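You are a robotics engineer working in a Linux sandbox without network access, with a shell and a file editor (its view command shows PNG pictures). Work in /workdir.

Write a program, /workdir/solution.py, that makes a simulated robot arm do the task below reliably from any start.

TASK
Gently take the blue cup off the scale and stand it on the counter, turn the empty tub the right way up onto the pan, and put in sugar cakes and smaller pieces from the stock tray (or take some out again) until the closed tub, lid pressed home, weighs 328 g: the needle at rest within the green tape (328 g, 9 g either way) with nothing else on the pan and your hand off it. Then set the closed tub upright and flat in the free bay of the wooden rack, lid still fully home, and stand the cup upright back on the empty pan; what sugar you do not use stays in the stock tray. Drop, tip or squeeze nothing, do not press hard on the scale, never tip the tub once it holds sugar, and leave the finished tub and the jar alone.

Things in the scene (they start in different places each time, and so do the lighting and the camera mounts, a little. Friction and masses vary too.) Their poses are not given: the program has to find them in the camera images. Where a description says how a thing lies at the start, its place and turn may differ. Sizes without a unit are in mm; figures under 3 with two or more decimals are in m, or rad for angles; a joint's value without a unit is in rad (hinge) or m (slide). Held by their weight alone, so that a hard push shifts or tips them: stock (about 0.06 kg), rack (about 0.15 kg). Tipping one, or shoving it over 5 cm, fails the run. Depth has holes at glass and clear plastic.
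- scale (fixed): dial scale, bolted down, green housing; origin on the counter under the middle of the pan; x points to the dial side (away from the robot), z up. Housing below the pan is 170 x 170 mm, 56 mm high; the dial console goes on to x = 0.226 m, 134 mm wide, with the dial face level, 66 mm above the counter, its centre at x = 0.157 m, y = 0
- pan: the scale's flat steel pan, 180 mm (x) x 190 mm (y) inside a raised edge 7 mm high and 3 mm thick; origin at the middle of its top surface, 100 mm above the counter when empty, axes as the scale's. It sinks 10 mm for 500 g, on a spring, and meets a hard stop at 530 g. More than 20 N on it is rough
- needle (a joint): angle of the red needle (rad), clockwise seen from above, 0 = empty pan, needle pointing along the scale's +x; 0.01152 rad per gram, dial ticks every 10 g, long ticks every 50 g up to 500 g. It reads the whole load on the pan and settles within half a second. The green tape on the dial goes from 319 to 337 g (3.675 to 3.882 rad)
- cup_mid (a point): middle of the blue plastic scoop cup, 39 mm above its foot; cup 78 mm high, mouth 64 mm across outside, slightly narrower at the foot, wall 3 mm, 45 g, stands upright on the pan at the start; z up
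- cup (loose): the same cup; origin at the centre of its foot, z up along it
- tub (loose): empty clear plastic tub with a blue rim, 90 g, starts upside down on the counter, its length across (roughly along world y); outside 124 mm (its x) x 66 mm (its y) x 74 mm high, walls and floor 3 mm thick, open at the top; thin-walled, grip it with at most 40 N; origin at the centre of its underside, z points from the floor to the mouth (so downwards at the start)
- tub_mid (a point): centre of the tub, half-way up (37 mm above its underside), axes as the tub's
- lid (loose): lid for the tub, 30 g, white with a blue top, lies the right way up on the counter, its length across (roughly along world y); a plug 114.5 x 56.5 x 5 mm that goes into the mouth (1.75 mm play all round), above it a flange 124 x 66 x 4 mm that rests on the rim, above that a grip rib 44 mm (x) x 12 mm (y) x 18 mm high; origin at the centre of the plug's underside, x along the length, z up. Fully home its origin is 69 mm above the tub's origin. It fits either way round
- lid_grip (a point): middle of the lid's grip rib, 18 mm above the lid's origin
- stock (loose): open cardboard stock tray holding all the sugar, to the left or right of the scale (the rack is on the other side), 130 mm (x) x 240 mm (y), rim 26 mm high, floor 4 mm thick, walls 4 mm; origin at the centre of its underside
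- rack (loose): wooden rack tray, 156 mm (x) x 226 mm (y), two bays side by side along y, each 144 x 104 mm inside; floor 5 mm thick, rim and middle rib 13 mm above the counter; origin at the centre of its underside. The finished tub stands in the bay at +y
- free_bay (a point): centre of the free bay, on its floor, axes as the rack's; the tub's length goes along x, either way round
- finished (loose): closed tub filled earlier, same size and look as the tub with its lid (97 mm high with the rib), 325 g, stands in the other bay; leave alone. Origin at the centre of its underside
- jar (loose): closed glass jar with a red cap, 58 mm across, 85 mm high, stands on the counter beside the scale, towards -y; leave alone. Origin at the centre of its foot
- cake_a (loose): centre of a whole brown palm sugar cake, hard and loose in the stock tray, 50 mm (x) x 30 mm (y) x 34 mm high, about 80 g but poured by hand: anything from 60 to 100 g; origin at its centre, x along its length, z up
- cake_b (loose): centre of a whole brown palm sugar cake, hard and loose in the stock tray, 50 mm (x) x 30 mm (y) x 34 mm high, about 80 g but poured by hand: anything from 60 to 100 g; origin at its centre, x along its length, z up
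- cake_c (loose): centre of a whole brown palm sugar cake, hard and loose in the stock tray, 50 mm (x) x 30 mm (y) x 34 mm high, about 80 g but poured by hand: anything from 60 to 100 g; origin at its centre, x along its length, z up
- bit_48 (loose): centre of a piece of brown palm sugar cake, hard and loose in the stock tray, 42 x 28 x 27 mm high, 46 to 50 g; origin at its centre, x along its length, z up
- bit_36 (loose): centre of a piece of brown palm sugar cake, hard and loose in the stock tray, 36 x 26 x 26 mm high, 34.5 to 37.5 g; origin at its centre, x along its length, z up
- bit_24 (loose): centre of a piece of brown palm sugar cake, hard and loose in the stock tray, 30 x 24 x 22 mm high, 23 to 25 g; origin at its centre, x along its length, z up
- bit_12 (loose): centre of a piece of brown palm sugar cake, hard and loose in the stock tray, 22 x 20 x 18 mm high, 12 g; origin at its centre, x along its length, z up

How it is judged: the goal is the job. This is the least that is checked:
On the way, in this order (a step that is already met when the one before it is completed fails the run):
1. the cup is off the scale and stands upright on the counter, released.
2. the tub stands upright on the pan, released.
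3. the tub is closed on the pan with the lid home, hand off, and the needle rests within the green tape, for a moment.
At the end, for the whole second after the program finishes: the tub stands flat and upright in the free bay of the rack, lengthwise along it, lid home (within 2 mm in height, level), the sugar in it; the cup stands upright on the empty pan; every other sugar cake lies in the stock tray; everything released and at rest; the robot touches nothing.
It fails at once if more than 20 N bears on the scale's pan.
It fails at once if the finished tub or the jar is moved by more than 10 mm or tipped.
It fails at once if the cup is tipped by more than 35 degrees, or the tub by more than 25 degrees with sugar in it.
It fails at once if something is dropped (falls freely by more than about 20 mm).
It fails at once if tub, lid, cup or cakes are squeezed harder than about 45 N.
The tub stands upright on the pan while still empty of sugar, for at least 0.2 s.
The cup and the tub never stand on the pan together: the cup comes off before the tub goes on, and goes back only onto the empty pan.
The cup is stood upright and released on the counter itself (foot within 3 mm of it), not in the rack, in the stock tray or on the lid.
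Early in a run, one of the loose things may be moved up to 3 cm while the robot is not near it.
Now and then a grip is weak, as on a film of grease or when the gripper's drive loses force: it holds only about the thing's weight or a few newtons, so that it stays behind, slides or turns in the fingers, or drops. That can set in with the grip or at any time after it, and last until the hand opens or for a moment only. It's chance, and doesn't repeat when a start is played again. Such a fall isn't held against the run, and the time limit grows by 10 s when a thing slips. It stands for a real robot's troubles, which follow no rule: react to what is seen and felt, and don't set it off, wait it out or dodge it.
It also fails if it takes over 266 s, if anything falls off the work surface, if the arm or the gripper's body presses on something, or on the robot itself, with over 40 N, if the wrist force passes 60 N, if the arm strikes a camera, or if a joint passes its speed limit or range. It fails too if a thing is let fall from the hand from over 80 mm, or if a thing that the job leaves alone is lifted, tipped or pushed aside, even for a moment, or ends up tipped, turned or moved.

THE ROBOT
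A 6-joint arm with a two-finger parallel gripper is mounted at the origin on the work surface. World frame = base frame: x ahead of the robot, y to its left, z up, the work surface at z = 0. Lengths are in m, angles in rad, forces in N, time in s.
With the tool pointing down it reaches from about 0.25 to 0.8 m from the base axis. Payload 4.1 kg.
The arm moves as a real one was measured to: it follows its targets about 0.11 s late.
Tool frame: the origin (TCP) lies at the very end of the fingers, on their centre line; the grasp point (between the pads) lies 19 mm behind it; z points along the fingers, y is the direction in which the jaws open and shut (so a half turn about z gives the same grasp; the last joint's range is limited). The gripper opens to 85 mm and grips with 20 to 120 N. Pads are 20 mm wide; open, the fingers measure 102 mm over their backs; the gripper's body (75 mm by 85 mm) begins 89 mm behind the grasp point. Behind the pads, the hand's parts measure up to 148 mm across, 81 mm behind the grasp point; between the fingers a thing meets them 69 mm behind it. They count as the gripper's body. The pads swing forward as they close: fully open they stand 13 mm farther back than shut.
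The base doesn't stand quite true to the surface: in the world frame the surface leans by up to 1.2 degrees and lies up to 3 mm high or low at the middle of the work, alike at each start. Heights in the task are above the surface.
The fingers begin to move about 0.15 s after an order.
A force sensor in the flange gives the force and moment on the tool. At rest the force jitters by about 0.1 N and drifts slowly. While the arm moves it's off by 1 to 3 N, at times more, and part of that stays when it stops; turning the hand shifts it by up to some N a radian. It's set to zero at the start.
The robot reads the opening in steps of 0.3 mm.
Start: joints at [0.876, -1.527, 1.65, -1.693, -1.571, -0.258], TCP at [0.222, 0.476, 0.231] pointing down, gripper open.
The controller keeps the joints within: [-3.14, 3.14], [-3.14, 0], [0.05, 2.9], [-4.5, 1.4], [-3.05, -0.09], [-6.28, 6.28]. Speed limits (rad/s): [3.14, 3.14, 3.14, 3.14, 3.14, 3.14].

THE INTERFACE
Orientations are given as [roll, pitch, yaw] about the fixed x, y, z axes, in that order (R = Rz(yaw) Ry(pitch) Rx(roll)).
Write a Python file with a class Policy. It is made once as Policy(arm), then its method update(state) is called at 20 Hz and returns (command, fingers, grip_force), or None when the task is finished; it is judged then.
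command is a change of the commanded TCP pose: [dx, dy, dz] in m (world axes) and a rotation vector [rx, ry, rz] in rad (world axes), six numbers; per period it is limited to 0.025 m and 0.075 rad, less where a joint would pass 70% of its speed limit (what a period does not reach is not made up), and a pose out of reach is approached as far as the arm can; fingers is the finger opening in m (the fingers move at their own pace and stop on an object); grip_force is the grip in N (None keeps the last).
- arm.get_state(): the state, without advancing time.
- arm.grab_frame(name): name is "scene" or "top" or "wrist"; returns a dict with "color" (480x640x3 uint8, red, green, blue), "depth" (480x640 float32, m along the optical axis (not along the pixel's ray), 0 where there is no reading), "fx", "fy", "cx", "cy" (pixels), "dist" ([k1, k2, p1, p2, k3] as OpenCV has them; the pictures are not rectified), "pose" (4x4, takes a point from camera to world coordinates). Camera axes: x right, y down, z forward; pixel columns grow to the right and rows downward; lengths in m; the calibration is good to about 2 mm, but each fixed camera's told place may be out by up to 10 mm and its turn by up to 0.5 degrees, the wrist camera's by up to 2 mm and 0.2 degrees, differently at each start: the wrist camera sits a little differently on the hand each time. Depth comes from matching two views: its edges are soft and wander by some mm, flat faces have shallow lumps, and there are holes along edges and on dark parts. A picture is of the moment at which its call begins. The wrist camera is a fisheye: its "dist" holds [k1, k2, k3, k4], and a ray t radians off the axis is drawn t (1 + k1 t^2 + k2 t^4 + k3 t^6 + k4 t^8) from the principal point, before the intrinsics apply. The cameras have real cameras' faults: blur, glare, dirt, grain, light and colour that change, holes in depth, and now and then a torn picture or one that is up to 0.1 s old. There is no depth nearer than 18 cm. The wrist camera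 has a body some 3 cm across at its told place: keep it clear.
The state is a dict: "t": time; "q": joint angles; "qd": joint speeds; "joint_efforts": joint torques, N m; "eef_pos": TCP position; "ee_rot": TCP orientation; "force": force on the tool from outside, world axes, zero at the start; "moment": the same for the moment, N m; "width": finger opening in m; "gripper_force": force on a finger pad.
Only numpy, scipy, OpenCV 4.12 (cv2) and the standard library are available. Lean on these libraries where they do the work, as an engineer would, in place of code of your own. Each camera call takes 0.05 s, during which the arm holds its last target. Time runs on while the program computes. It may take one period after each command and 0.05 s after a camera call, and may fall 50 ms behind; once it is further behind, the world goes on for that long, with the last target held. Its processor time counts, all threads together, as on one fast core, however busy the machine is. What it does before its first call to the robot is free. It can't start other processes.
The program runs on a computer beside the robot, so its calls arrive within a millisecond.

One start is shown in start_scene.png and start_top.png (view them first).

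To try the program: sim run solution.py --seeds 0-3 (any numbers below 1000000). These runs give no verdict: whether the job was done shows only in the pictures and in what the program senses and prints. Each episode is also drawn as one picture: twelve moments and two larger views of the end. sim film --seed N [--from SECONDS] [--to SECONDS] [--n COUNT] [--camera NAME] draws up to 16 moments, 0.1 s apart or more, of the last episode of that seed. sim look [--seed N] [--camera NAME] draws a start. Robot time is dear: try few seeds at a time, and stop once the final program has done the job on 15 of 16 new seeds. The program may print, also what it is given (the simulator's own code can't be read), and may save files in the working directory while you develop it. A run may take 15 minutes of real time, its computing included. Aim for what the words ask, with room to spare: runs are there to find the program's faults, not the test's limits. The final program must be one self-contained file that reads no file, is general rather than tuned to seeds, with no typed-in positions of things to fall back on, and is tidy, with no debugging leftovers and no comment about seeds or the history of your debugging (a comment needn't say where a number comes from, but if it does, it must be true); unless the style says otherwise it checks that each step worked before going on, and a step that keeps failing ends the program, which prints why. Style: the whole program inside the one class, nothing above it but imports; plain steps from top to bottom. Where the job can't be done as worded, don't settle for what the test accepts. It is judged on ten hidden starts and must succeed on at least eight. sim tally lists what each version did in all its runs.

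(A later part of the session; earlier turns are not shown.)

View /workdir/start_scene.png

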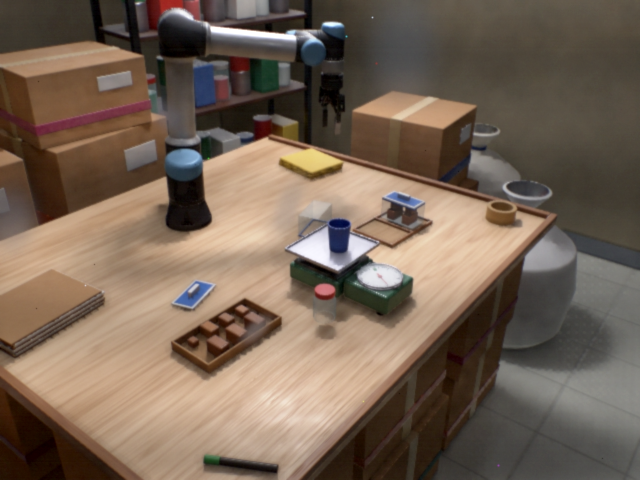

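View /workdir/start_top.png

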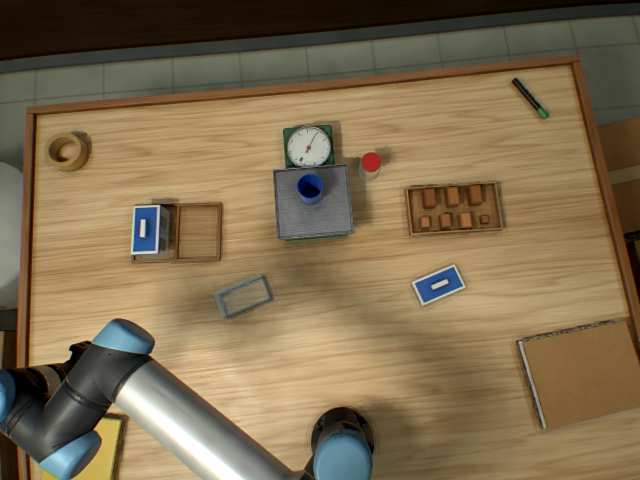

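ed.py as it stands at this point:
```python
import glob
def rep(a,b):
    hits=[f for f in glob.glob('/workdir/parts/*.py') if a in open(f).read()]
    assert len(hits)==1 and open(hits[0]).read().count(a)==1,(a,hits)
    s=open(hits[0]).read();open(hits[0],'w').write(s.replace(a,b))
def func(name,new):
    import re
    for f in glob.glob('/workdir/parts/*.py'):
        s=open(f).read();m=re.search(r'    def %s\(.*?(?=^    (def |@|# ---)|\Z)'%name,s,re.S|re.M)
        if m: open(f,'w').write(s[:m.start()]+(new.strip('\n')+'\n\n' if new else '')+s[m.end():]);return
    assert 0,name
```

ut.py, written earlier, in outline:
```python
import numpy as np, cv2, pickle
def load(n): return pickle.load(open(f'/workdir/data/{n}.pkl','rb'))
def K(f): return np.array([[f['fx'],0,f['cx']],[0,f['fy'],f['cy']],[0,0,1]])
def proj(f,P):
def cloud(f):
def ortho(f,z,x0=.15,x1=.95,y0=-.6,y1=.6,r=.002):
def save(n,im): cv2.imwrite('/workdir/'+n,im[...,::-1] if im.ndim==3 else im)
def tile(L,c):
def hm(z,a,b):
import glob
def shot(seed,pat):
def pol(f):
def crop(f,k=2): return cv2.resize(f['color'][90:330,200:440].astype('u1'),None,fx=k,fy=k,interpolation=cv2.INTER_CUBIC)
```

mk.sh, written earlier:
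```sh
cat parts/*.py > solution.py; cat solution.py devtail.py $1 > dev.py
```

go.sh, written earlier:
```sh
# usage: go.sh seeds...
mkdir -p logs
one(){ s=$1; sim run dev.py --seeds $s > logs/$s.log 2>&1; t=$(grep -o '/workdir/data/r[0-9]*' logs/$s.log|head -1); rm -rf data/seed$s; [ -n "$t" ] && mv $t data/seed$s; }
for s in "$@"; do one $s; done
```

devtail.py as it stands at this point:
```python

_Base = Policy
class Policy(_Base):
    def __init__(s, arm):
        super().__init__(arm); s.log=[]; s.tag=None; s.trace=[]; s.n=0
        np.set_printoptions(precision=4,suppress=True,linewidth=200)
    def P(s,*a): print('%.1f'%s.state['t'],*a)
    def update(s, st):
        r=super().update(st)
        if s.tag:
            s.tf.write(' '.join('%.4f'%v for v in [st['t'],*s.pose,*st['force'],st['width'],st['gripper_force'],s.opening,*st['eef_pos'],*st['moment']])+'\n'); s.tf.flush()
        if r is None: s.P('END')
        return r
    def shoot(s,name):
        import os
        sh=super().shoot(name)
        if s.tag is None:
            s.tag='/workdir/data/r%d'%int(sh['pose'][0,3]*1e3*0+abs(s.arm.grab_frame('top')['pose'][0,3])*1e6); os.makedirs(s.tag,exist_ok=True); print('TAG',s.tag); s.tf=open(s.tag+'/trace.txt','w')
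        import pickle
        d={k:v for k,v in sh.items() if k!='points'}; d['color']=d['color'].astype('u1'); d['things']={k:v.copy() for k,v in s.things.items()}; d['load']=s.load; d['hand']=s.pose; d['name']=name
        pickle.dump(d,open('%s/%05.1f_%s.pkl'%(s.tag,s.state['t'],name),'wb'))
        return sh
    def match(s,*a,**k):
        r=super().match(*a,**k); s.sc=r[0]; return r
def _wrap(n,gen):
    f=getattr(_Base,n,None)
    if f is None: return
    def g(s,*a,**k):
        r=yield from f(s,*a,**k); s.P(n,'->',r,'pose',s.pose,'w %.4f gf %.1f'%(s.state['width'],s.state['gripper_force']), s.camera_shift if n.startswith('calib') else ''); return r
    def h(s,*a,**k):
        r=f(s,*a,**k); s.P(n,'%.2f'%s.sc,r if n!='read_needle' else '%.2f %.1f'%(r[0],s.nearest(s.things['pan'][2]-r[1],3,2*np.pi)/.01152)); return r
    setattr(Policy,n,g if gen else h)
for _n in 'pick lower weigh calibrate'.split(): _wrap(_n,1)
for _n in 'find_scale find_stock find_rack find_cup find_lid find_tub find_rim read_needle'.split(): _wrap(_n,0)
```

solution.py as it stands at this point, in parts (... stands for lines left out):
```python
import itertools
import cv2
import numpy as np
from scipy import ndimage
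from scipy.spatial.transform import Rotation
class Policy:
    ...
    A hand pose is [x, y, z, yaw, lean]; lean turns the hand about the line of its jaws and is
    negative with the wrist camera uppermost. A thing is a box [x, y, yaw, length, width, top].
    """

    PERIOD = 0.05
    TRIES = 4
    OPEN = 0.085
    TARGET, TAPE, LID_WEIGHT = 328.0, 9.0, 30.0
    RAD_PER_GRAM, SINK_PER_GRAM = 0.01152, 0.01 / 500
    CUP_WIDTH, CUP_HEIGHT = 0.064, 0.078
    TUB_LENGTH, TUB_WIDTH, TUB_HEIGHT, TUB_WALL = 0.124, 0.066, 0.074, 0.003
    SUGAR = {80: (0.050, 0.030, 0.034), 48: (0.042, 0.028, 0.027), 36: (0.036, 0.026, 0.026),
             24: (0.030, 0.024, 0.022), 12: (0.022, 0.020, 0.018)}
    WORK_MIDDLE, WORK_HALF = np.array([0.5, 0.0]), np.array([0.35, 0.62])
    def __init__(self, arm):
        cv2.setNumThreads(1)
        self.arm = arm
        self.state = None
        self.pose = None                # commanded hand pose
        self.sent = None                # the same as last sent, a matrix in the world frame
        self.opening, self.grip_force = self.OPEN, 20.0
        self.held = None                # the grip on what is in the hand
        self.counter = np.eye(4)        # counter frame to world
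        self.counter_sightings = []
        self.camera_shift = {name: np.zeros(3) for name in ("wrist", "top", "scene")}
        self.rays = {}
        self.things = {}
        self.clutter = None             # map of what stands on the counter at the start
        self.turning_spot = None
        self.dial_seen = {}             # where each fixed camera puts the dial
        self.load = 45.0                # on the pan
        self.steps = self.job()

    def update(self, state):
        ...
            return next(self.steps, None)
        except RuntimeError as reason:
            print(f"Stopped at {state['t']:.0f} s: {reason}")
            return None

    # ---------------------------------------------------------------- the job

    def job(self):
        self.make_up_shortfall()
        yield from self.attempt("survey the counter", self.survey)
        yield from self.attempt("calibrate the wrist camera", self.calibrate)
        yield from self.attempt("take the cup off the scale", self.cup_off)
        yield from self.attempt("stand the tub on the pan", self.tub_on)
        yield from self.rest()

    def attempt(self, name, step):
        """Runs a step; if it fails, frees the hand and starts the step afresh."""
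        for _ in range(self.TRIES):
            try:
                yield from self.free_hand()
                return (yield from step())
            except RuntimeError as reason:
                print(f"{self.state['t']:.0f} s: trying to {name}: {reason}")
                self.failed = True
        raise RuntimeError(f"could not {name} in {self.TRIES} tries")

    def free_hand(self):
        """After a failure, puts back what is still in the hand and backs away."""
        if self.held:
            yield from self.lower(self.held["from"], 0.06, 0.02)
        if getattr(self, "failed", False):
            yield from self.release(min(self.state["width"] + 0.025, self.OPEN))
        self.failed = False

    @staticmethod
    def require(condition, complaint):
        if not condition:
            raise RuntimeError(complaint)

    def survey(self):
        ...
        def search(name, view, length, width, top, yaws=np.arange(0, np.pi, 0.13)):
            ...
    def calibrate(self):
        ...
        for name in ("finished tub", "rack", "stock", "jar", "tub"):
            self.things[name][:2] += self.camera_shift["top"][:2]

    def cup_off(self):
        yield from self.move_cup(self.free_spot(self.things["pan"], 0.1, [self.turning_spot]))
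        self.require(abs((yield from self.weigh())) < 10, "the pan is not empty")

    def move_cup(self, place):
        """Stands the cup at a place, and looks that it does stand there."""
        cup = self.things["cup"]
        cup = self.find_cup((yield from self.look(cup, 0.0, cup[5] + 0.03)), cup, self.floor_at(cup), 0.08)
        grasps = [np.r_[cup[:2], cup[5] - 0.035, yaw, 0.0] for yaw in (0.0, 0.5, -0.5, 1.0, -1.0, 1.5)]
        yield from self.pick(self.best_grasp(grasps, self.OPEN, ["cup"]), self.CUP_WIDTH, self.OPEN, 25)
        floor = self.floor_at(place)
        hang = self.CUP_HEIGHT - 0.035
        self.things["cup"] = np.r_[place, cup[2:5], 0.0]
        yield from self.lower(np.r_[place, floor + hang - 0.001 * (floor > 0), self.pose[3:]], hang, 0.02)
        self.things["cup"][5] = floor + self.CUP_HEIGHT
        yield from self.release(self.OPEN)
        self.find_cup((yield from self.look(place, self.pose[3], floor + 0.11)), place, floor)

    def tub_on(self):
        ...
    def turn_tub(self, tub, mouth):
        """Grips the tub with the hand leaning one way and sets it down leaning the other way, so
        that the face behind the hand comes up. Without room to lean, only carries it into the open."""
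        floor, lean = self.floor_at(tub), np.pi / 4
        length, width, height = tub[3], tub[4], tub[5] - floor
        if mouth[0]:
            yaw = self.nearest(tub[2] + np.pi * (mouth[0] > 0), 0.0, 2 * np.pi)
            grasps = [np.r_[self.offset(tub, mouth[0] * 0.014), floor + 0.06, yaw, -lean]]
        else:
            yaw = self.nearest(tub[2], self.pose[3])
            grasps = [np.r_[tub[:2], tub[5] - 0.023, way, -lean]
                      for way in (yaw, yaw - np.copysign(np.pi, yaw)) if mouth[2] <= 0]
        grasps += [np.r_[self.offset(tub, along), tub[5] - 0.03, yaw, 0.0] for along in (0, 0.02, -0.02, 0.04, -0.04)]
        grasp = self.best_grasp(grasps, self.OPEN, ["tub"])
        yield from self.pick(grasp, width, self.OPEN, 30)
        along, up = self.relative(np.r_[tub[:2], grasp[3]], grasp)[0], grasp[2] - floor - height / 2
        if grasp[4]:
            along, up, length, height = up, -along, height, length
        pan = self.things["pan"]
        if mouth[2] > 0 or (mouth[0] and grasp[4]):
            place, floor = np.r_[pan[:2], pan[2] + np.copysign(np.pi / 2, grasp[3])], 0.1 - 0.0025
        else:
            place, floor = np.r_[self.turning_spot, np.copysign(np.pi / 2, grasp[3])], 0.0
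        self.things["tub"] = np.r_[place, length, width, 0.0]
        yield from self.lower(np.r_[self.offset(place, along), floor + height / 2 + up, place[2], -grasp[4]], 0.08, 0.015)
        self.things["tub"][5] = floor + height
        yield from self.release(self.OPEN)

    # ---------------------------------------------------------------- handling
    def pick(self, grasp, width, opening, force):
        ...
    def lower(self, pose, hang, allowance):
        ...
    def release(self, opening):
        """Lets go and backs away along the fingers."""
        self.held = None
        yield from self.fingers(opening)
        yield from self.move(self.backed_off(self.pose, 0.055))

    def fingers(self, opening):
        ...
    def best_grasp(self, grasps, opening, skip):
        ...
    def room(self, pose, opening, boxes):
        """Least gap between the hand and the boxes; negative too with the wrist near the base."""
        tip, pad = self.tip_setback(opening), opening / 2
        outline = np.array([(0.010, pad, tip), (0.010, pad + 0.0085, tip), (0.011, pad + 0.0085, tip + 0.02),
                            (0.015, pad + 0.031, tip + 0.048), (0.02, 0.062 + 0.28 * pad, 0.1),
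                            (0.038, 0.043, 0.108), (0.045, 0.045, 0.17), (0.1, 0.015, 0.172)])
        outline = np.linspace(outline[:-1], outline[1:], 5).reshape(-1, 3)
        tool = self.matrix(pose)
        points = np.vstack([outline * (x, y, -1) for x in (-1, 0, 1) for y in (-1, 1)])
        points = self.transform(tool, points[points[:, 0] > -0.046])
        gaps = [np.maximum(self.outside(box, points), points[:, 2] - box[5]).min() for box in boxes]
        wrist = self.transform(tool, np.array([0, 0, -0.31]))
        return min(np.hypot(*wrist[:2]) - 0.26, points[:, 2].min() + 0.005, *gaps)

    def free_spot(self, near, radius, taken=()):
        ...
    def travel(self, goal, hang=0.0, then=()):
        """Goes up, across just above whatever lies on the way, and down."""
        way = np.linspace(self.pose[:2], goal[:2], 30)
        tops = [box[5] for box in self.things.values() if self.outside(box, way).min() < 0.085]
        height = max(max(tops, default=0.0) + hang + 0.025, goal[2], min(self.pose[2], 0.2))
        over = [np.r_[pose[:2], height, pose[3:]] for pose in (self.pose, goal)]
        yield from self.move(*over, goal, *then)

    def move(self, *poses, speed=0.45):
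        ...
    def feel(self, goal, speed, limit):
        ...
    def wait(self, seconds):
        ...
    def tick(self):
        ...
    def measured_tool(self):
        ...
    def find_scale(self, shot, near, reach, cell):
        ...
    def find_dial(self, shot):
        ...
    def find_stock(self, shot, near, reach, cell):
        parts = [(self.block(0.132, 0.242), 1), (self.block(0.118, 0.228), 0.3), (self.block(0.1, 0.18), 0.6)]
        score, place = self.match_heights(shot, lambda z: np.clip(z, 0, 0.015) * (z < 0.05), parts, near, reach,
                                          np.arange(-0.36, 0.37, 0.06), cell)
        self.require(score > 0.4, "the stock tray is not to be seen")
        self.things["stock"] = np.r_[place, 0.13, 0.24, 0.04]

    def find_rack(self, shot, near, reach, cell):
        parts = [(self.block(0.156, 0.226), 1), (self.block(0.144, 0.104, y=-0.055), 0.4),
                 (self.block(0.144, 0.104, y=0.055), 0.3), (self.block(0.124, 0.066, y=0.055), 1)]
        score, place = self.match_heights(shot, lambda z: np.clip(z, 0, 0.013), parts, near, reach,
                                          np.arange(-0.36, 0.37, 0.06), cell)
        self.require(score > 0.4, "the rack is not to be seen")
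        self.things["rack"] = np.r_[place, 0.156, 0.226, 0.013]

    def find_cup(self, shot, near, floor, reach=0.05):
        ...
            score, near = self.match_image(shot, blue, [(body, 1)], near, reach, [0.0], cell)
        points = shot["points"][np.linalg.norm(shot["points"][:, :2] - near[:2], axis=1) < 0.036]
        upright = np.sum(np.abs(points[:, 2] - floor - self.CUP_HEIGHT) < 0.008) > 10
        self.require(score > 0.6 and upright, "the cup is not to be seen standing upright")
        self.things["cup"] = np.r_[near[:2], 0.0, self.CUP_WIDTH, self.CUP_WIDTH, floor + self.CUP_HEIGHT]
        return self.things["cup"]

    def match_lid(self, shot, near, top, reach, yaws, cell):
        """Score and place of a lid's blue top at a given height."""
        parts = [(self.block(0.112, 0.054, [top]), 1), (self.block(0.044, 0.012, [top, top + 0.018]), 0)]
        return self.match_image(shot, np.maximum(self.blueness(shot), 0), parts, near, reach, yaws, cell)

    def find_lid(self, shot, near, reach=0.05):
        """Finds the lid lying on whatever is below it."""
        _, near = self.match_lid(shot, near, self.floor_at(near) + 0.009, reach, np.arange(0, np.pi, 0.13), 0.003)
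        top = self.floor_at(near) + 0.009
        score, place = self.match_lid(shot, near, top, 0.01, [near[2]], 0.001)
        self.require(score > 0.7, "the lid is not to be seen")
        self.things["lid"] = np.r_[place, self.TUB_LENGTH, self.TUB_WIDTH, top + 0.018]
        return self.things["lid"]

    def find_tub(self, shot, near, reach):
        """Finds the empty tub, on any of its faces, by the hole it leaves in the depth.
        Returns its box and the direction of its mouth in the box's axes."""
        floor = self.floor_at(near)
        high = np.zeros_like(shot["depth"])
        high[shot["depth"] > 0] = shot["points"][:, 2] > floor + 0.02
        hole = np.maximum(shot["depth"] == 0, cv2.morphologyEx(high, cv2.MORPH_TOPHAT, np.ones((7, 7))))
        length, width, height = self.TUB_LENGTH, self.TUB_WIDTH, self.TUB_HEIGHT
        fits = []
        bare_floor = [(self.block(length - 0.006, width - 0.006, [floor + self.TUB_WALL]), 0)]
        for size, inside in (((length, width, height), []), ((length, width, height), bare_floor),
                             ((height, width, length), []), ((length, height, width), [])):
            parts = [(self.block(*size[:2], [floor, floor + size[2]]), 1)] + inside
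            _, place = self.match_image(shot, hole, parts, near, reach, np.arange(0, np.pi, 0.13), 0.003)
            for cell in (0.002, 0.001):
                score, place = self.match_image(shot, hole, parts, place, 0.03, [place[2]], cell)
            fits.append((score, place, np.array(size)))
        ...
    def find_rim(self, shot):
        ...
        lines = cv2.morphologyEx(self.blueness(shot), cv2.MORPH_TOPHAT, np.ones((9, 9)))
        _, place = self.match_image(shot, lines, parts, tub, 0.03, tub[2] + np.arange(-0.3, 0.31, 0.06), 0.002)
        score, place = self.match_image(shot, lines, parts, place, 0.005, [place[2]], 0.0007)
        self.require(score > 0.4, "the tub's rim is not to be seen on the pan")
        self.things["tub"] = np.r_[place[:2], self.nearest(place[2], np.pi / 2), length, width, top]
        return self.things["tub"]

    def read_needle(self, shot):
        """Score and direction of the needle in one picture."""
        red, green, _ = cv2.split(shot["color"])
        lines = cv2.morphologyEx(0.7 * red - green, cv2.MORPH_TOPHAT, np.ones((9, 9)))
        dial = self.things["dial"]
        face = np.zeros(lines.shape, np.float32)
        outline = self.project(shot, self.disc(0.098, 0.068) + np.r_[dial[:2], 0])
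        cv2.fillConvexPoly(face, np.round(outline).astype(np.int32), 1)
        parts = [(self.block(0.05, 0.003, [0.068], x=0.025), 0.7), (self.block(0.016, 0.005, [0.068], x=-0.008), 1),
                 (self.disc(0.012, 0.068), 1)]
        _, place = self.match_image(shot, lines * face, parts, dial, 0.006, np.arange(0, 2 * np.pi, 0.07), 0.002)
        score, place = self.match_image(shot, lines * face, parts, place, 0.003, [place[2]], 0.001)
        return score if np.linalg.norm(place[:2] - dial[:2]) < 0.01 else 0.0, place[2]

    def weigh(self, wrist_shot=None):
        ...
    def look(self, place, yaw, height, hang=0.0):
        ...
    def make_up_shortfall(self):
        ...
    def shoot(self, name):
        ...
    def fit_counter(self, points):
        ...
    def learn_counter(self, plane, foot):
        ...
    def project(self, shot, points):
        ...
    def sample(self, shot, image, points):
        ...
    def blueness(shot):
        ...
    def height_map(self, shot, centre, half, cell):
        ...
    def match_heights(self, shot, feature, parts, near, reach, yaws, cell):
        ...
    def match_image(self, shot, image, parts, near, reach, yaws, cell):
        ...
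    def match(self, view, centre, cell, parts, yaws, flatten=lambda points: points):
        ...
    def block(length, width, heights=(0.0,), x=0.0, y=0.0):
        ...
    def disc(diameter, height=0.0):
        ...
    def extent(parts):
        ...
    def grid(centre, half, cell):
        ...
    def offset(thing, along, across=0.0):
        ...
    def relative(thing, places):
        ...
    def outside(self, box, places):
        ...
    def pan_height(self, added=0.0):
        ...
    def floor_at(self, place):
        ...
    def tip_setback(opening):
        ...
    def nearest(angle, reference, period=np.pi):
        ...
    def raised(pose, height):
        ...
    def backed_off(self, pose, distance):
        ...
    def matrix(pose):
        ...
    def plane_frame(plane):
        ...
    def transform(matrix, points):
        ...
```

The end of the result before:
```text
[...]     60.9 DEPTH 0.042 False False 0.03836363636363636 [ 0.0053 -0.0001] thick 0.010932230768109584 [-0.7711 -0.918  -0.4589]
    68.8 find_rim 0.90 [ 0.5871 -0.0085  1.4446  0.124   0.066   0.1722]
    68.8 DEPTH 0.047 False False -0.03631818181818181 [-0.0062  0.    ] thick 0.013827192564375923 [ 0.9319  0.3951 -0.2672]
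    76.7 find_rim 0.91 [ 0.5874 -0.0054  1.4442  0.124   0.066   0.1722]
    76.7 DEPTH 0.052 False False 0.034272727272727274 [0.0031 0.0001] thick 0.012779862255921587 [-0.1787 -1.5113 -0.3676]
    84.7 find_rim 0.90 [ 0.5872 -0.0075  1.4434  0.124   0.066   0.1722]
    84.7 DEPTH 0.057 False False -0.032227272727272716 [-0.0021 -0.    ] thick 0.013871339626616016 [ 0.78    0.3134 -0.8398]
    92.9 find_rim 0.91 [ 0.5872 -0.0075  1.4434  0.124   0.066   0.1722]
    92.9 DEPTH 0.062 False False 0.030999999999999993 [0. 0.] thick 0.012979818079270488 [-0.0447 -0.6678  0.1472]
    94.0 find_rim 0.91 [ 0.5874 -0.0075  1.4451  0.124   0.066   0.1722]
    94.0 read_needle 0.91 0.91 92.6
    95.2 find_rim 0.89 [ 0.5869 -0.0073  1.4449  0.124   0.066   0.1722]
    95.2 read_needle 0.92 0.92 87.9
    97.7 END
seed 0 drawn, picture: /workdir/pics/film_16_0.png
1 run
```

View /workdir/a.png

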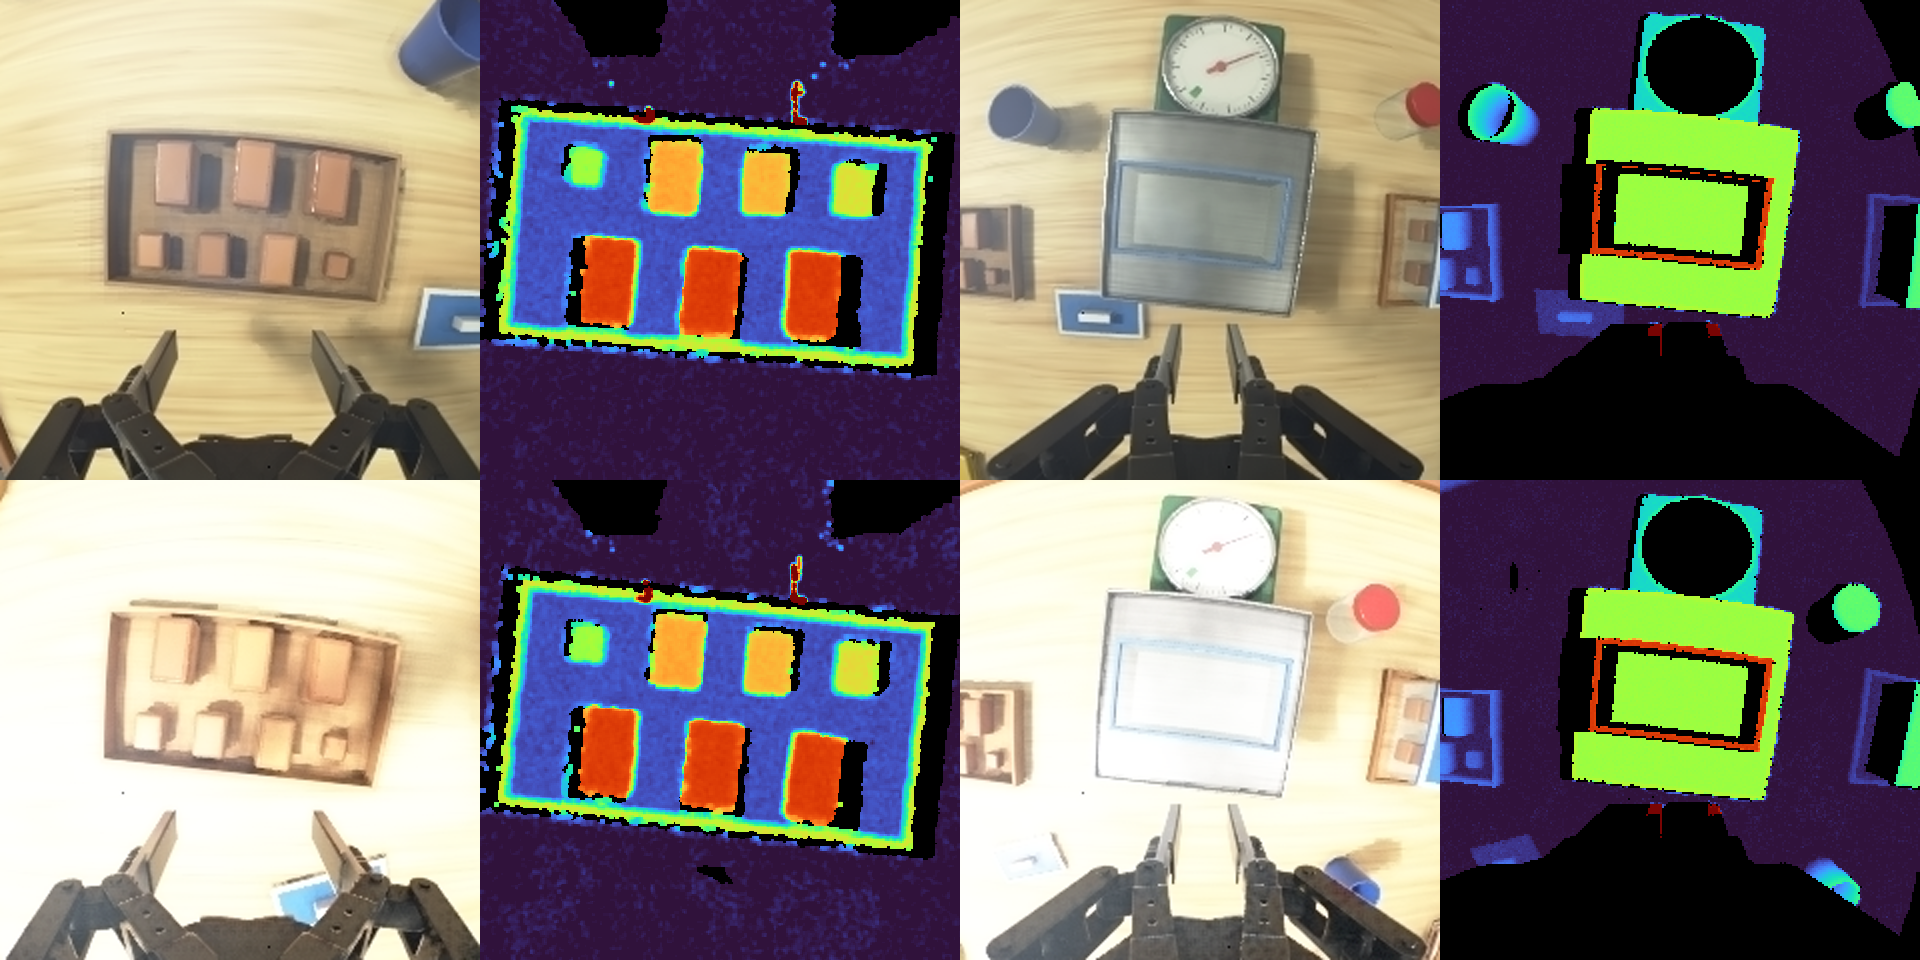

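```bash
cd /workdir; python3 - <<'E'
from ed import *
func('job','''
    def job(self):
        self.make_up_shortfall()
        yield from self.attempt("survey the counter", self.survey)
        yield from self.attempt("calibrate the cameras", self.calibrate)
        yield from self.attempt("take the cup off the scale", self.cup_off)
        yield from self.attempt("stand the tub on the pan", self.tub_on)
        for _ in range(self.TRIES):
            yield from self.attempt("fill the tub", self.fill)
            open_weight = self.load
            yield from self.attempt("close the tub", self.lid_on)
            if abs(self.load - self.TARGET) < self.TAPE - 1:
                break
            self.lid_weight = self.load - open_weight
            yield from self.attempt("open the tub again", self.lid_off)
        else:
            raise RuntimeError("the closed tub's weight stays outside the green tape")
        print(f"The closed tub weighs {self.load:.1f} g.")
        yield from self.attempt("set the tub in the rack", self.tub_to_rack)
        yield from self.attempt("put the cup back", self.cup_on)
        print(f"Done at {self.state['t']:.0f} s.")
''')
func('attempt','''
    def attempt(self, name, step):
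        """Runs a step; if it fails, frees the hand and starts the step afresh."""
        for tries in range(self.TRIES):
            try:
                if tries:
                    yield from self.free_hand()
                return (yield from step())
            except RuntimeError as reason:
                print(f"{self.state['t']:.0f} s, trying to {name}: {reason}")
        raise RuntimeError(f"could not {name} in {self.TRIES} tries")
''')
func('free_hand','''
    def free_hand(self):
        """Puts back whatever is still in the hand, lets go and backs away."""
        if self.held:
            yield from self.lower(self.held["from"], 0.05, 0.01)
        yield from self.wait(0.2)
        yield from self.release(min(self.state["width"] + 0.008, self.OPEN))
''')
rep('''    def move_cup(''','''    def cup_on(self):
        self.require(abs((yield from self.weigh())) < 6, "the pan is not empty")
        yield from self.move_cup(self.things["pan"][:2])

    def move_cup(''')
rep('''["cup"]), self.CUP_WIDTH, self.OPEN, 25)''','''["cup"]), cup, self.OPEN, 25)''')
rep('self.pick(grasp, width, self.OPEN, 30)','self.pick(grasp, tub, self.OPEN, 30)')
rep('''        self.things["cup"] = np.r_[place, cup[2:5], 0.0]
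''','')
rep('''        self.things["cup"][5] = floor + self.CUP_HEIGHT
''','''        cup[:] = np.r_[place, cup[2:5], floor + self.CUP_HEIGHT]
''')
rep('''        self.things["tub"] = np.r_[place, length, width, 0.0]
''','')
rep('''        self.things["tub"][5] = floor + height
        yield from self.release(self.OPEN)

''','''        tub[:] = np.r_[place, length, width, floor + height]
        yield from self.release(self.OPEN)

    def fill(self):
        """Adds sugar, or takes some out, until only the lid's weight is wanting. Two cakes go side
        by side on the tub's floor and a smaller piece may go on each."""
        for _ in range(12):
            shot = yield from self.look(self.things["tub"], 0.0, 0.2)
            change = -self.load + (yield from self.weigh(shot))
            self.pieces_in_tub += int(change > 6) - int(change < -6)
            if self.last_added in self.bit_weights and abs(change - self.last_added) < 3:
                self.bit_weights[self.last_added] = change
            self.last_added = None
            tub = self.find_rim(shot)
            contents = self.contents(shot)
            wanting = self.TARGET - self.lid_weight - self.load
            pieces = yield from self.take_stock()
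            fits_under_lid = contents[:, 2].max() < self.HEADROOM
            if fits_under_lid and abs(wanting) <= 6:
                return
            kind, piece, seat = self.choose_sugar(pieces, contents, wanting)
            if fits_under_lid and kind:
                self.last_added = kind
                floor = self.pan_height(kind) + seat[2]
                yield from self.move_sugar(kind, piece, pieces, self.offset(tub, *seat[:2]), tub[2] - np.pi / 2, floor)
            elif fits_under_lid and abs(wanting) <= self.TAPE - 2:
                return
            else:
                inside = [found for found in self.find_sugar(shot, tub, 0.07) if self.outside(tub, found[1]) < 0]
                self.require(inside, "no piece in the tub can be gripped")
                yield from self.return_sugar(*max(inside, key=lambda found: found[1][5]), inside, pieces)
        raise RuntimeError("the weight does not come right")

    def choose_sugar(self, pieces, contents, wanting):
        """The next piece to add and its seat in the tub: the heaviest of the set that best makes up
        the weight. All None if nothing would help."""
        options = [(kind, piece, self.seat(piece, contents)) for kind, piece in pieces]
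        options = [option for option in options if option[2] is not None]
        options.sort(key=lambda option: (-option[0], abs(option[1][6] - 0.034) > 0.002))
        cakes = [option for option in options if option[0] not in self.bit_weights]
        if cakes and wanting > 98:
            return cakes[0]
        bits = options[len(cakes):]
        sets = [chosen for count in range(5 - min(self.pieces_in_tub, 3)) for chosen in itertools.combinations(bits, count)]
        best = min(sets, key=lambda chosen: abs(wanting - sum(self.bit_weights[bit[0]] for bit in chosen)))
        return best[0] if best else (None, None, None)

    def seat(self, piece, contents):
        """The lowest place in the tub, in its axes, where a piece rests firmly, fits under the lid
        and leaves room for the fingers; None if there is none."""
        length, width, height = piece[3], piece[4], piece[6]
        seats = []
        for along in np.arange(-0.027, 0.028, 0.002):
            apart, aside = np.abs(contents[:, 0] - along), np.abs(contents[:, 1])
            below = contents[(apart < width / 2 + 0.002) & (aside < length / 2 + 0.002), 2]
            middle = contents[(apart < 0.007) & (aside < 0.007), 2]
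            beside = contents[(apart < width / 2 + 0.011) & (aside < 0.013), 2]
            support = np.median(middle)
            if (below.max() < middle.min() + 0.005 and beside.max() < support + 0.005
                    and support + height < self.HEADROOM):
                seats.append((along, 0.0, support))
        return min(seats, key=lambda seat: (seat[2] > 0.01, abs(abs(seat[0]) - 0.023)), default=None)

    def take_stock(self):
        """Finds the pieces in the stock tray, after bringing back any that have gone astray."""
        for _ in range(self.TRIES):
            shot = yield from self.look(self.things["stock"], 0.0, 0.07)
            stock = self.find_stock(shot, self.things["stock"], 0.05, 0.002)
            pieces = [found for found in self.find_sugar(shot, stock, 0.14) if self.outside(stock, found[1]) < 0]
            if len(pieces) + self.pieces_in_tub >= 7 or self.lost_at is None:
                break
            for place in (self.lost_at, self.things["pan"]):
                strays = self.find_strays((yield from self.look(place, 0.0, 0.16)), place)
                if strays:
                    place = strays[0][1]
                    strays = self.find_strays((yield from self.look(place, 0.0, place[5] + 0.04)), place)
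                    self.require(strays, "the fallen piece is not to be seen")
                    yield from self.return_sugar(*strays[0], strays, pieces)
                    break
            else:
                break
        self.lost_at = None
        return pieces

    def return_sugar(self, kind, piece, neighbours, stocked):
        """Puts a piece in the roomiest part of the stock tray."""
        stock = self.things["stock"]
        spots = self.grid(np.zeros(2), stock[3:5] / 2 - piece[3:5] / 2 - (0.009, 0.02), 0.002).reshape(-1, 2)
        gaps = [(np.abs(spots - self.relative(stock, other)) - (piece[3:5] + other[3:5]) / 2 - (0, 0.01)).max(1)
                for _, other in stocked]
        spot = spots[np.min([*gaps, np.ones(len(spots))], axis=0).argmax()]
        yield from self.move_sugar(kind, piece, neighbours, self.offset(stock, *spot), stock[2], 0.004)

    def move_sugar(self, kind, piece, neighbours, place, yaw, floor):
        """Sets a piece down at a place, its length along the yaw."""
        width, height = piece[4], piece[6]
        tub = self.things["tub"]
        hang = max(height - 0.019, 0.007)
        opening = width + (0.007 if self.outside(tub, piece) < 0 else 0.012)
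        grasp = np.r_[piece[:2], piece[5] - height + hang, self.nearest(piece[2], 0.0), 0.0]
        yield from self.pick(grasp, piece, opening, 25)
        allowance = tub[5] - floor + 0.004 if self.outside(tub, place) < 0 else 0.03
        yield from self.lower(np.r_[place, floor + hang - 0.0005, yaw, 0.0], hang, allowance, 0.018)
        yield from self.release(width + 0.004)

    def lid_on(self):
        """Sets the lid in the tub's mouth, presses it home, looks that it is home and weighs."""
        tub = self.things["tub"]
        yield from self.move_lid(tub, self.pan_height(self.lid_weight) + 0.069 - 0.0015)
        shot = yield from self.look(tub, 0.0, 0.22)
        yield from self.weigh(shot)
        self.check_closed(shot, tub)

    def lid_off(self):
        yield from self.move_lid(np.r_[self.free_spot(self.turning_spot, 0.1), np.pi / 2], 0.0)
        self.load -= self.lid_weight

    def move_lid(self, place, floor):
        """Takes the lid by its rib, leaning the hand if the scale is in the way, and sets it down."""
        lid = self.things["lid"]
        yaw = self.nearest(lid[2], -np.copysign(np.pi / 2, lid[1] - self.things["pan"][1]))
        lid = self.find_lid((yield from self.look(lid, yaw, lid[5] + 0.06)), lid, 0.08)
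        yaw = self.nearest(lid[2], yaw)
        bottom = lid[5] - 0.027
        grasps = [np.r_[self.offset(np.r_[lid[:2], way], along), bottom + 0.013 - 0.01 * np.sin(lean), way, lean]
                  for lean, along in ((0, 0), (-0.3, 0), (-0.55, 0), (-0.8, 0), (-0.8, -0.008))
                  for way in (yaw, yaw - np.copysign(np.pi, yaw))]
        grasp = self.best_grasp(grasps, 0.028, ["lid", "stock"])
        along = self.relative(np.r_[lid[:2], grasp[3]], grasp)[0]
        yield from self.pick(grasp, lid, 0.028, 25, width=0.012)
        place = np.r_[place[:2], self.nearest(place[2], grasp[3])]
        hang = grasp[2] - bottom
        yield from self.lower(np.r_[self.offset(place, along), floor + hang, place[2], grasp[4]], hang, 0.018)
        lid[:] = np.r_[place, lid[3:5], floor + 0.027]
        yield from self.release(0.028)

    def check_closed(self, shot, near):
        """Finds the closed tub by its lid, which must lie level at the height of a lid that is home."""
        lid = self.find_lid(shot, near, 0.06)
        local = self.relative(lid, shot["points"])
        flange = (np.abs(local) < (0.054, 0.026)).all(1) & (np.abs(local) > (0.03, 0.014)).any(1)
        self.require(flange.sum() > 100, "the lid is not to be seen in the depth")
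        plane = np.linalg.lstsq(np.c_[local[flange], np.ones(flange.sum())], shot["points"][flange, 2], rcond=None)[0]
        proud = np.abs(plane[:2]) @ (0.057, 0.028) + abs(plane[2] - self.floor_at(lid) - 0.078)
        self.require(proud < 0.0025, f"the lid lies {1000 * proud:.0f} mm out of its seat")
        self.things["tub"] = lid.copy()
        return proud

    def tub_to_rack(self):
        rack = self.things["rack"]
        shot = yield from self.look(self.offset(rack, 0, -0.02), 0.0, 0.13)
        rack = self.find_rack(shot, rack, 0.05, 0.002)
        bay = np.r_[self.offset(rack, 0, -0.055), rack[2]]
        tub = self.things["tub"]
        yaw = self.nearest(tub[2], 0.0)
        self.check_closed((yield from self.look(tub, yaw, tub[5] + 0.03)), tub)
        tub = self.things["tub"]
        del self.things["lid"]
        hang = 0.03
        grasp = self.best_grasp([np.r_[tub[:2], self.floor_at(tub) + hang, self.nearest(tub[2], yaw), 0.0]], self.OPEN, ["tub"])
        yield from self.pick(grasp, tub, self.OPEN, 33)
        yield from self.lower(np.r_[bay[:2], 0.005 + hang, bay[2], 0.0], hang, 0.025)
        tub[:] = np.r_[bay, tub[3:5], 0.101]
        yield from self.release(0.078)
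        self.check_closed((yield from self.look(bay, 0.0, 0.13)), bay)
        astray = np.abs(self.relative(bay, self.things["tub"]))
        self.require((astray < (0.009, 0.015)).all(), "the tub is not in the middle of the bay")

''')
func('pick','''
    def pick(self, grasp, thing, opening, force, width=None):
        """Comes in along the fingers, grips a thing, lifts it a little and draws it out from under
        the pan's overhang."""
        width = width or thing[4]
        self.opening, self.grip_force = opening, force
        yield from self.travel(self.backed_off(grasp, 0.045), then=[self.backed_off(grasp, 0.03)])
        yield from self.fingers(opening)
        self.require(not (yield from self.feel(grasp, 0.04, 6.0)), "the fingers met something on the way in")
        yield from self.fingers(max(width - 0.015, 0.0))
        self.require(abs(self.state["width"] - width + 0.0015) < 0.006, "the fingers did not close on it")
        self.held = {"width": self.state["width"], "from": grasp, "thing": thing}
        lifted = self.raised(grasp, 0.008)
        pan = self.things["pan"]
        away = np.zeros(5)
        if self.floor_at(thing) < 0.05:
            outline = np.array([self.offset(thing, *point) for point in self.grid(np.zeros(2), thing[3:5] / 2, 0.006).reshape(-1, 2)])
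            step = 0.004 * (thing - pan)[:2] / np.linalg.norm((thing - pan)[:2])
            while self.outside(pan, outline + away[:2]).min() < 0.008:
                away[:2] += step
        yield from self.move(lifted, lifted + away)
        yield from self.wait(0.2)
''')
func('lower','''
    def lower(self, pose, hang, allowance, slide=None):
        """Carries the held thing, which hangs that far below the TCP, to the allowance above a pose
        and lowers it by feel. It may touch down early, by as much as it can have slid."""
        yield from self.travel(self.raised(pose, allowance), hang)
        on_pan = self.floor_at(pose) > 0.05
        end = self.raised(pose, 0.0 if on_pan else -0.005)
        brisk, slow, firm = (0.025, 0.007, 4.0) if on_pan else (0.015, 0.004, 2.0)
        touched = False
        while not touched and self.pose[2] > end[2] + 1e-4:
            if self.pose[2] > pose[2] + 0.003:
                yield from self.feel(self.raised(pose, 0.002), brisk, 2.0)
            touched = yield from self.feel(self.raised(end, max(self.pose[2] - end[2] - 0.012, 0)), slow, firm)
        if touched and on_pan:
            yield from self.move(self.raised(self.pose, self.SINK_PER_GRAM * (450 - self.load)))
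        self.require(slide is None or self.pose[2] < pose[2] + slide, "something is in the way below")
''')
rep('''        tops = [box[5] for box in self.things.values() if self.outside(box, way).min() < 0.085]
''','''        tops = [box[5] for box in self.things.values()
                if self.outside(box, way).min() < 0.085 and not (self.held and box is self.held["thing"])]
''')
rep('''            self.held = None
            raise''','''            thing, self.held = self.held["thing"], None
            self.lost_at = self.state["eef_pos"][:2]
            thing[5] += self.floor_at(self.lost_at) - self.floor_at(thing)
            thing[:2] = self.lost_at
            raise''')
rep('''[(0.010, pad, tip), (0.010, pad + 0.0085, tip), (0.011, pad + 0.0085, tip + 0.02),
                            (0.015, pad + 0.031, tip + 0.048), (0.02, 0.062 + 0.28 * pad, 0.1),
                            (0.038, 0.043, 0.108), (0.045, 0.045, 0.17), (0.1, 0.015, 0.172)])''',
'''[(0.010, pad, tip), (0.010, pad + 0.008, tip), (0.011, pad + 0.009, tip + 0.03),
                            (0.015, pad + 0.014, tip + 0.046), (0.02, pad + 0.014, tip + 0.06),
                            (0.02, pad + 0.033, tip + 0.07), (0.02, 0.062 + 0.28 * pad, 0.1),
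                            (0.038, 0.043, 0.108), (0.045, 0.045, 0.17), (0.1, 0.015, 0.172)])''')
rep('''np.r_[place, 0.13, 0.24, 0.04]
''','''np.r_[place, 0.13, 0.24, 0.04]
        return self.things["stock"]
''')
rep('''np.r_[place, 0.156, 0.226, 0.013]
''','''np.r_[place, 0.156, 0.226, 0.013]
        return self.things["rack"]
''')
func('find_lid','''
    def find_lid(self, shot, near, reach=0.05):
        """Finds the lid, at whatever height it lies, by its blue top."""
        blue = np.maximum(self.blueness(shot), 0)
        points = shot["points"][blue[shot["depth"] > 0] > 0.08]
        points = points[np.linalg.norm(points[:, :2] - near[:2], axis=1) < reach + 0.06]
        for name in ("cup", "finished tub"):
            points = points[self.outside(self.things[name], points) > 0.005]
        counts, levels = np.histogram(points[:, 2], np.arange(0.003, 0.2, 0.004))
        fits = []
        for level in levels[np.argsort(counts)[-3:]] + 0.002:
            _, place = self.match_lid(shot, blue, near, level, reach, np.arange(0, np.pi, 0.13), 0.003)
            below = points[self.outside(np.r_[place, 0.1, 0.045], points) < 0, 2]
            if len(below) > 50:
                top = np.median(below)
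                fits.append((*self.match_lid(shot, blue, place, top, 0.01, [place[2]], 0.001), top))
        score, place, top = max(fits, key=lambda fit: fit[0], default=(0, None, None))
        self.require(score > 0.7, "the lid is not to be seen")
        self.things["lid"] = np.r_[place, self.TUB_LENGTH, self.TUB_WIDTH, top + 0.018]
        return self.things["lid"]
''')
rep('def match_lid(self, shot, near','def match_lid(self, shot, blue, near')
rep('shot, np.maximum(self.blueness(shot), 0), parts','shot, blue, parts')
rep('''    def read_needle(''','''    def find_sugar(self, shot, near, reach):
        """Finds pieces of sugar by their flat tops. Each is (nominal weight, box with its height added)."""
        cell = 0.001
        heights = cv2.medianBlur(np.nan_to_num(self.height_map(shot, near, (reach, reach), cell)), 3)
        grid = self.grid(near, (reach, reach), cell)
        flat = cv2.morphologyEx(heights, cv2.MORPH_GRADIENT, np.ones((3, 3))) < 0.003
        flat &= np.abs(self.outside(self.things["stock"], grid) + 0.002) > 0.003
        labels, _ = ndimage.label(cv2.morphologyEx((flat & (heights > 0.014)).astype(np.uint8), cv2.MORPH_OPEN,
                                                   cv2.getStructuringElement(cv2.MORPH_ELLIPSE, (9, 9))))
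        pieces = []
        for cells in ndimage.value_indices(labels, ignore_value=0).values():
            centre, sides, angle = cv2.minAreaRect(grid[cells].astype(np.float32))
            yaw = np.radians(angle + 90 * (sides[1] > sides[0]))
            centre, top = np.array(centre), np.median(heights[cells])
            floors = np.array([self.floor_at(centre)])
            if self.outside(self.things["tub"], centre) < 0:
                floors = floors + self.TUB_WALL + np.array([0, 0.034])
            misfit, kind, size = min(
                (np.linalg.norm((np.array([max(sides) + 0.004, min(sides) + 0.004, top - floor]) - size) * (1, 1, 2.5)), kind, size)
                for kind, edges in self.SUGAR.items() for size in itertools.permutations(edges) for floor in floors
                if size[0] > size[1])
            if misfit < 0.012:
                _, place = self.match_heights(shot, lambda z: np.abs(z - top) < 0.005, [(self.block(*size[:2]), 1)],
                                              centre, 0.003, yaw + np.array([-0.1, 0, 0.1]), cell)
                pieces.append((kind, np.r_[place, size[:2], top, size[2]]))
        return pieces

    def find_strays(self, shot, near):
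        """Pieces of sugar that lie neither in the stock tray nor in the tub."""
        boxes = [box for name, box in self.things.items() if name not in ("pan", "rack")]
        return [found for found in self.find_sugar(shot, near, 0.25)
                if all(self.outside(box, found[1]) > 0 for box in boxes)]

    def contents(self, shot):
        """The surface of what lies in the tub, as points in the tub's axes."""
        tub = self.things["tub"]
        heights = cv2.medianBlur(np.nan_to_num(self.height_map(shot, tub, (0.07, 0.07), 0.001)), 5)
        local = self.relative(tub, self.grid(tub, (0.07, 0.07), 0.001))
        inside = (np.abs(local) < (0.052, 0.023)).all(-1)
        return np.c_[local[inside], np.maximum(heights[inside] - self.pan_height(), self.TUB_WALL)]

    def read_needle(''')
rep('TARGET, TAPE, LID_WEIGHT = 328.0, 9.0, 30.0','TARGET, TAPE = 328.0, 9.0')
rep('''    SUGAR = {''','''    HEADROOM = 0.068        # sugar may reach this high above the tub's underside
    SUGAR = {''')
rep('''        self.steps = self.job()''','''        self.lid_weight = 30.0
        self.bit_weights = {kind: float(kind) for kind in (48, 36, 24, 12)}
        self.pieces_in_tub = 0
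        self.last_added = None
        self.lost_at = None             # where something slipped out of the hand
        self.steps = self.job()''')
E
sed -i "s/find_rim read_needle'/find_rim read_needle check_closed choose_sugar'/" devtail.py; sh mk.sh; python3 -c "
from ut import *
for s in (2,0):
    f=shot(s,'*wrist');p=pol(f);st=p.find_stock(f,p.things['stock'],.05,.002);print(st)
    for k in p.find_sugar(f,st,.14):print(k)
    f=shot(s,'007*wrist');p=pol(f);print(p.find_lid(f,p.things['lid']))
" && sh go.sh 3; cat logs/3.log
```

```text
[ 0.4986  0.4333 -0.0794  0.13    0.24    0.04  ]
(48, array([0.4628, 0.4105, 3.0715, 0.042 , 0.028 , 0.0313, 0.027 ]))
(12, array([0.4568, 0.3582, 3.0527, 0.022 , 0.02  , 0.0224, 0.018 ]))
(36, array([0.4663, 0.4641, 3.0731, 0.036 , 0.026 , 0.0303, 0.026 ]))
(24, array([0.4708, 0.5156, 3.0123, 0.03  , 0.024 , 0.0263, 0.022 ]))
(80, array([0.5242, 0.3713, 3.0527, 0.05  , 0.03  , 0.0383, 0.034 ]))
(80, array([0.5308, 0.4316, 3.044 , 0.05  , 0.03  , 0.0384, 0.034 ]))
(80, array([0.5321, 0.4919, 3.0598, 0.05  , 0.03  , 0.0384, 0.034 ]))
[0.4021 0.2026 1.5353 0.124  0.066  0.0276]
[ 0.5496  0.36   -0.1077  0.13    0.24    0.04  ]
(48, array([0.513 , 0.338 , 3.043 , 0.042 , 0.028 , 0.0313, 0.027 ]))
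(12, array([0.5082, 0.2848, 1.5203, 0.022 , 0.02  , 0.0222, 0.018 ]))
(36, array([0.5194, 0.3917, 3.0437, 0.036 , 0.026 , 0.0303, 0.026 ]))
(24, array([0.5231, 0.4433, 3.0449, 0.03  , 0.024 , 0.0267, 0.022 ]))
(80, array([0.5721, 0.2968, 3.0383, 0.05  , 0.03  , 0.0383, 0.034 ]))
(80, array([0.5799, 0.3586, 3.0408, 0.05  , 0.03  , 0.0383, 0.034 ]))
(80, array([0.5877, 0.4183, 2.9939, 0.05  , 0.03  , 0.0384, 0.034 ]))
[0.3457 0.2658 1.8512 0.124  0.066  0.0275]
seed 3: stopped at 58.69 s: the program stopped with an error, or used up its computing time (58.69 s, 0.99 s of it while the program computed)
  peaks (forces smoothed over 0.04 s; joint_speed as a share of its limit): {'wrist_N': 41.87, 'joint_speed': 0.69}
  printed:
    Traceback (most recent call last):
      File "/workdir/dev.py", line 984, in update
        r=super().update(st)
      File "/workdir/dev.py", line 57, in update
        return next(self.steps, None)
      File "/workdir/dev.py", line 71, in job
        yield from self.attempt("fill the tub", self.fill)
      File "/workdir/dev.py", line 91, in attempt
        return (yield from step())
                ^^^^^^^^^^^^^^^^^
      File "/workdir/dev.py", line 252, in fill
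        yield from self.move_sugar(kind, piece, pieces, self.offset(tub, *seat[:2]), tub[2] - np.pi / 2, floor)
      File "/workdir/dev.py", line 328, in move_sugar
        yield from self.pick(grasp, piece, opening, 25)
      File "/workdir/dev.py", line 1004, in g
        r=yield from f(s,*a,**k); s.P(n,'->',r,'pose',s.pose,'w %.4f gf %.1f'%(s.state['width'],s.state['gripper_force']), s.camera_shift if n.startswith('calib') else ''); return r
          ^^^^^^^^^^^^^^^^^^^^^^
      File "/workdir/dev.py", line 414, in pick
        step = 0.004 * (thing - pan)[:2] / np.linalg.norm((thing - pan)[:2])
                        ~~~~~~^~~~~
    ValueError: operands could not be broadcast together with shapes (7,) (6,) 
    TAG /workdir/data/r263589
    0.1 find_scale 0.95 [0.527  0.0014 0.0062]
    0.1 find_rack 0.88 [ 0.4973 -0.3655  0.0747  0.156   0.226   0.013 ]
    0.1 find_stock 0.80 [0.4922 0.3785 0.0017 0.13   0.24   0.04  ]
    4.0 find_lid 0.95 [ 0.4171 -0.1185  1.8636  0.124   0.066   0.0276]
    8.8 find_lid 0.96 [ 0.4175 -0.1213  1.8589  0.124   0.066   0.0276]
    17.1 find_scale 0.86 [ 0.5325 -0.0085  0.0195]
    17.1 calibrate -> None pose [0.4471 0.0013 0.2107 0.     0.    ] w 0.0851 gf 0.0 {'wrist': array([-0.0014, -0.0002,  0.0007]), 'top': array([ 0.0131, -0.0099,  0.    ]), 'scene': array([ 0.0169, -0.012 ,  0.    ])}
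    17.9 find_cup 0.99 [ 0.565  -0.0199  0.      0.064   0.064   0.1771]
    21.4 pick -> None pose [ 0.565  -0.0199  0.1501  0.      0.    ] w 0.0619 gf 1.6 
    24.2 lower -> None pose [0.6734 0.2008 0.0672 0.     0.    ] w 0.0591 gf 34.3 
    26.1 find_cup 0.96 [0.676  0.2005 0.     0.064  0.064  0.078 ]
    26.1 read_needle 0.95 0.95 0.1
    26.1 read_needle 0.82 0.82 6.0
    26.1 weigh -> 0.14628528303243588 pose [0.592 0.2   0.11  0.    0.   ] w 0.0851 gf 0.0 
    28.8 find_tub 0.93 (array([0.3763, 0.1586, 1.8001, 0.124 , 0.066 , 0.074 ]), array([-0., -0., -1.]))
    32.5 pick -> None pose [ 0.3763  0.1586  0.059  -1.3415 -0.7854] w 0.0648 gf 25.8 
    37.5 lower -> None pose [ 0.2801 -0.2016  0.0631 -1.5708  0.7854] w 0.0643 gf 37.6 
    40.1 find_tub 0.65 (array([ 0.2807, -0.1804,  1.5648,  0.074 ,  0.066 ,  0.124 ]), array([1., 0., 0.]))
    44.0 pick -> None pose [ 0.2808 -0.1664  0.068  -1.5768 -0.7854] w 0.0645 gf 33.1 
    48.2 lower -> None pose [ 0.5324 -0.0065  0.1485 -1.5513  0.7854] w 0.0645 gf 33.4 
    51.6 find_tub 0.45 (array([ 0.5334, -0.0087,  1.5808,  0.124 ,  0.066 ,  0.174 ]), array([0., 0., 1.]))
    51.6 read_needle 0.95 0.95 90.3
    51.6 read_needle 0.90 0.90 89.1
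    51.6 read_needle 0.92 0.92 90.3
    51.6 weigh -> 90.06924875347903 pose [ 0.4525 -0.0085  0.2115  0.      0.    ] w 0.0851 gf 0.0 
    51.6 find_rim 0.89 [ 0.5333 -0.0092  1.5846  0.124   0.066   0.1722]
    53.0 read_needle 0.94 0.94 90.2
    53.0 read_needle 0.90 0.90 89.1
    53.0 read_needle 0.92 0.92 90.0
    53.0 weigh -> 89.93233228969457 pose [ 0.4533 -0.0092  0.2     0.      0.    ] w 0.0851 gf 0.0 
    53.0 find_rim 0.91 [ 0.5333 -0.0091  1.5841  0.124   0.066   0.1722]
    55.9 find_stock 0.57 [0.5033 0.3667 0.     0.13   0.24   0.04  ]
    55.9 choose_sugar 0.99 (80, array([0.5344, 0.3669, 3.104 , 0.05  , 0.03  , 0.0383, 0.034 ]), (np.float64(-0.023000000000000003), 0.0, np.float64(0.003)))
seed 3 drawn, picture: /workdir/pics/film_17_3.png
1 run
```

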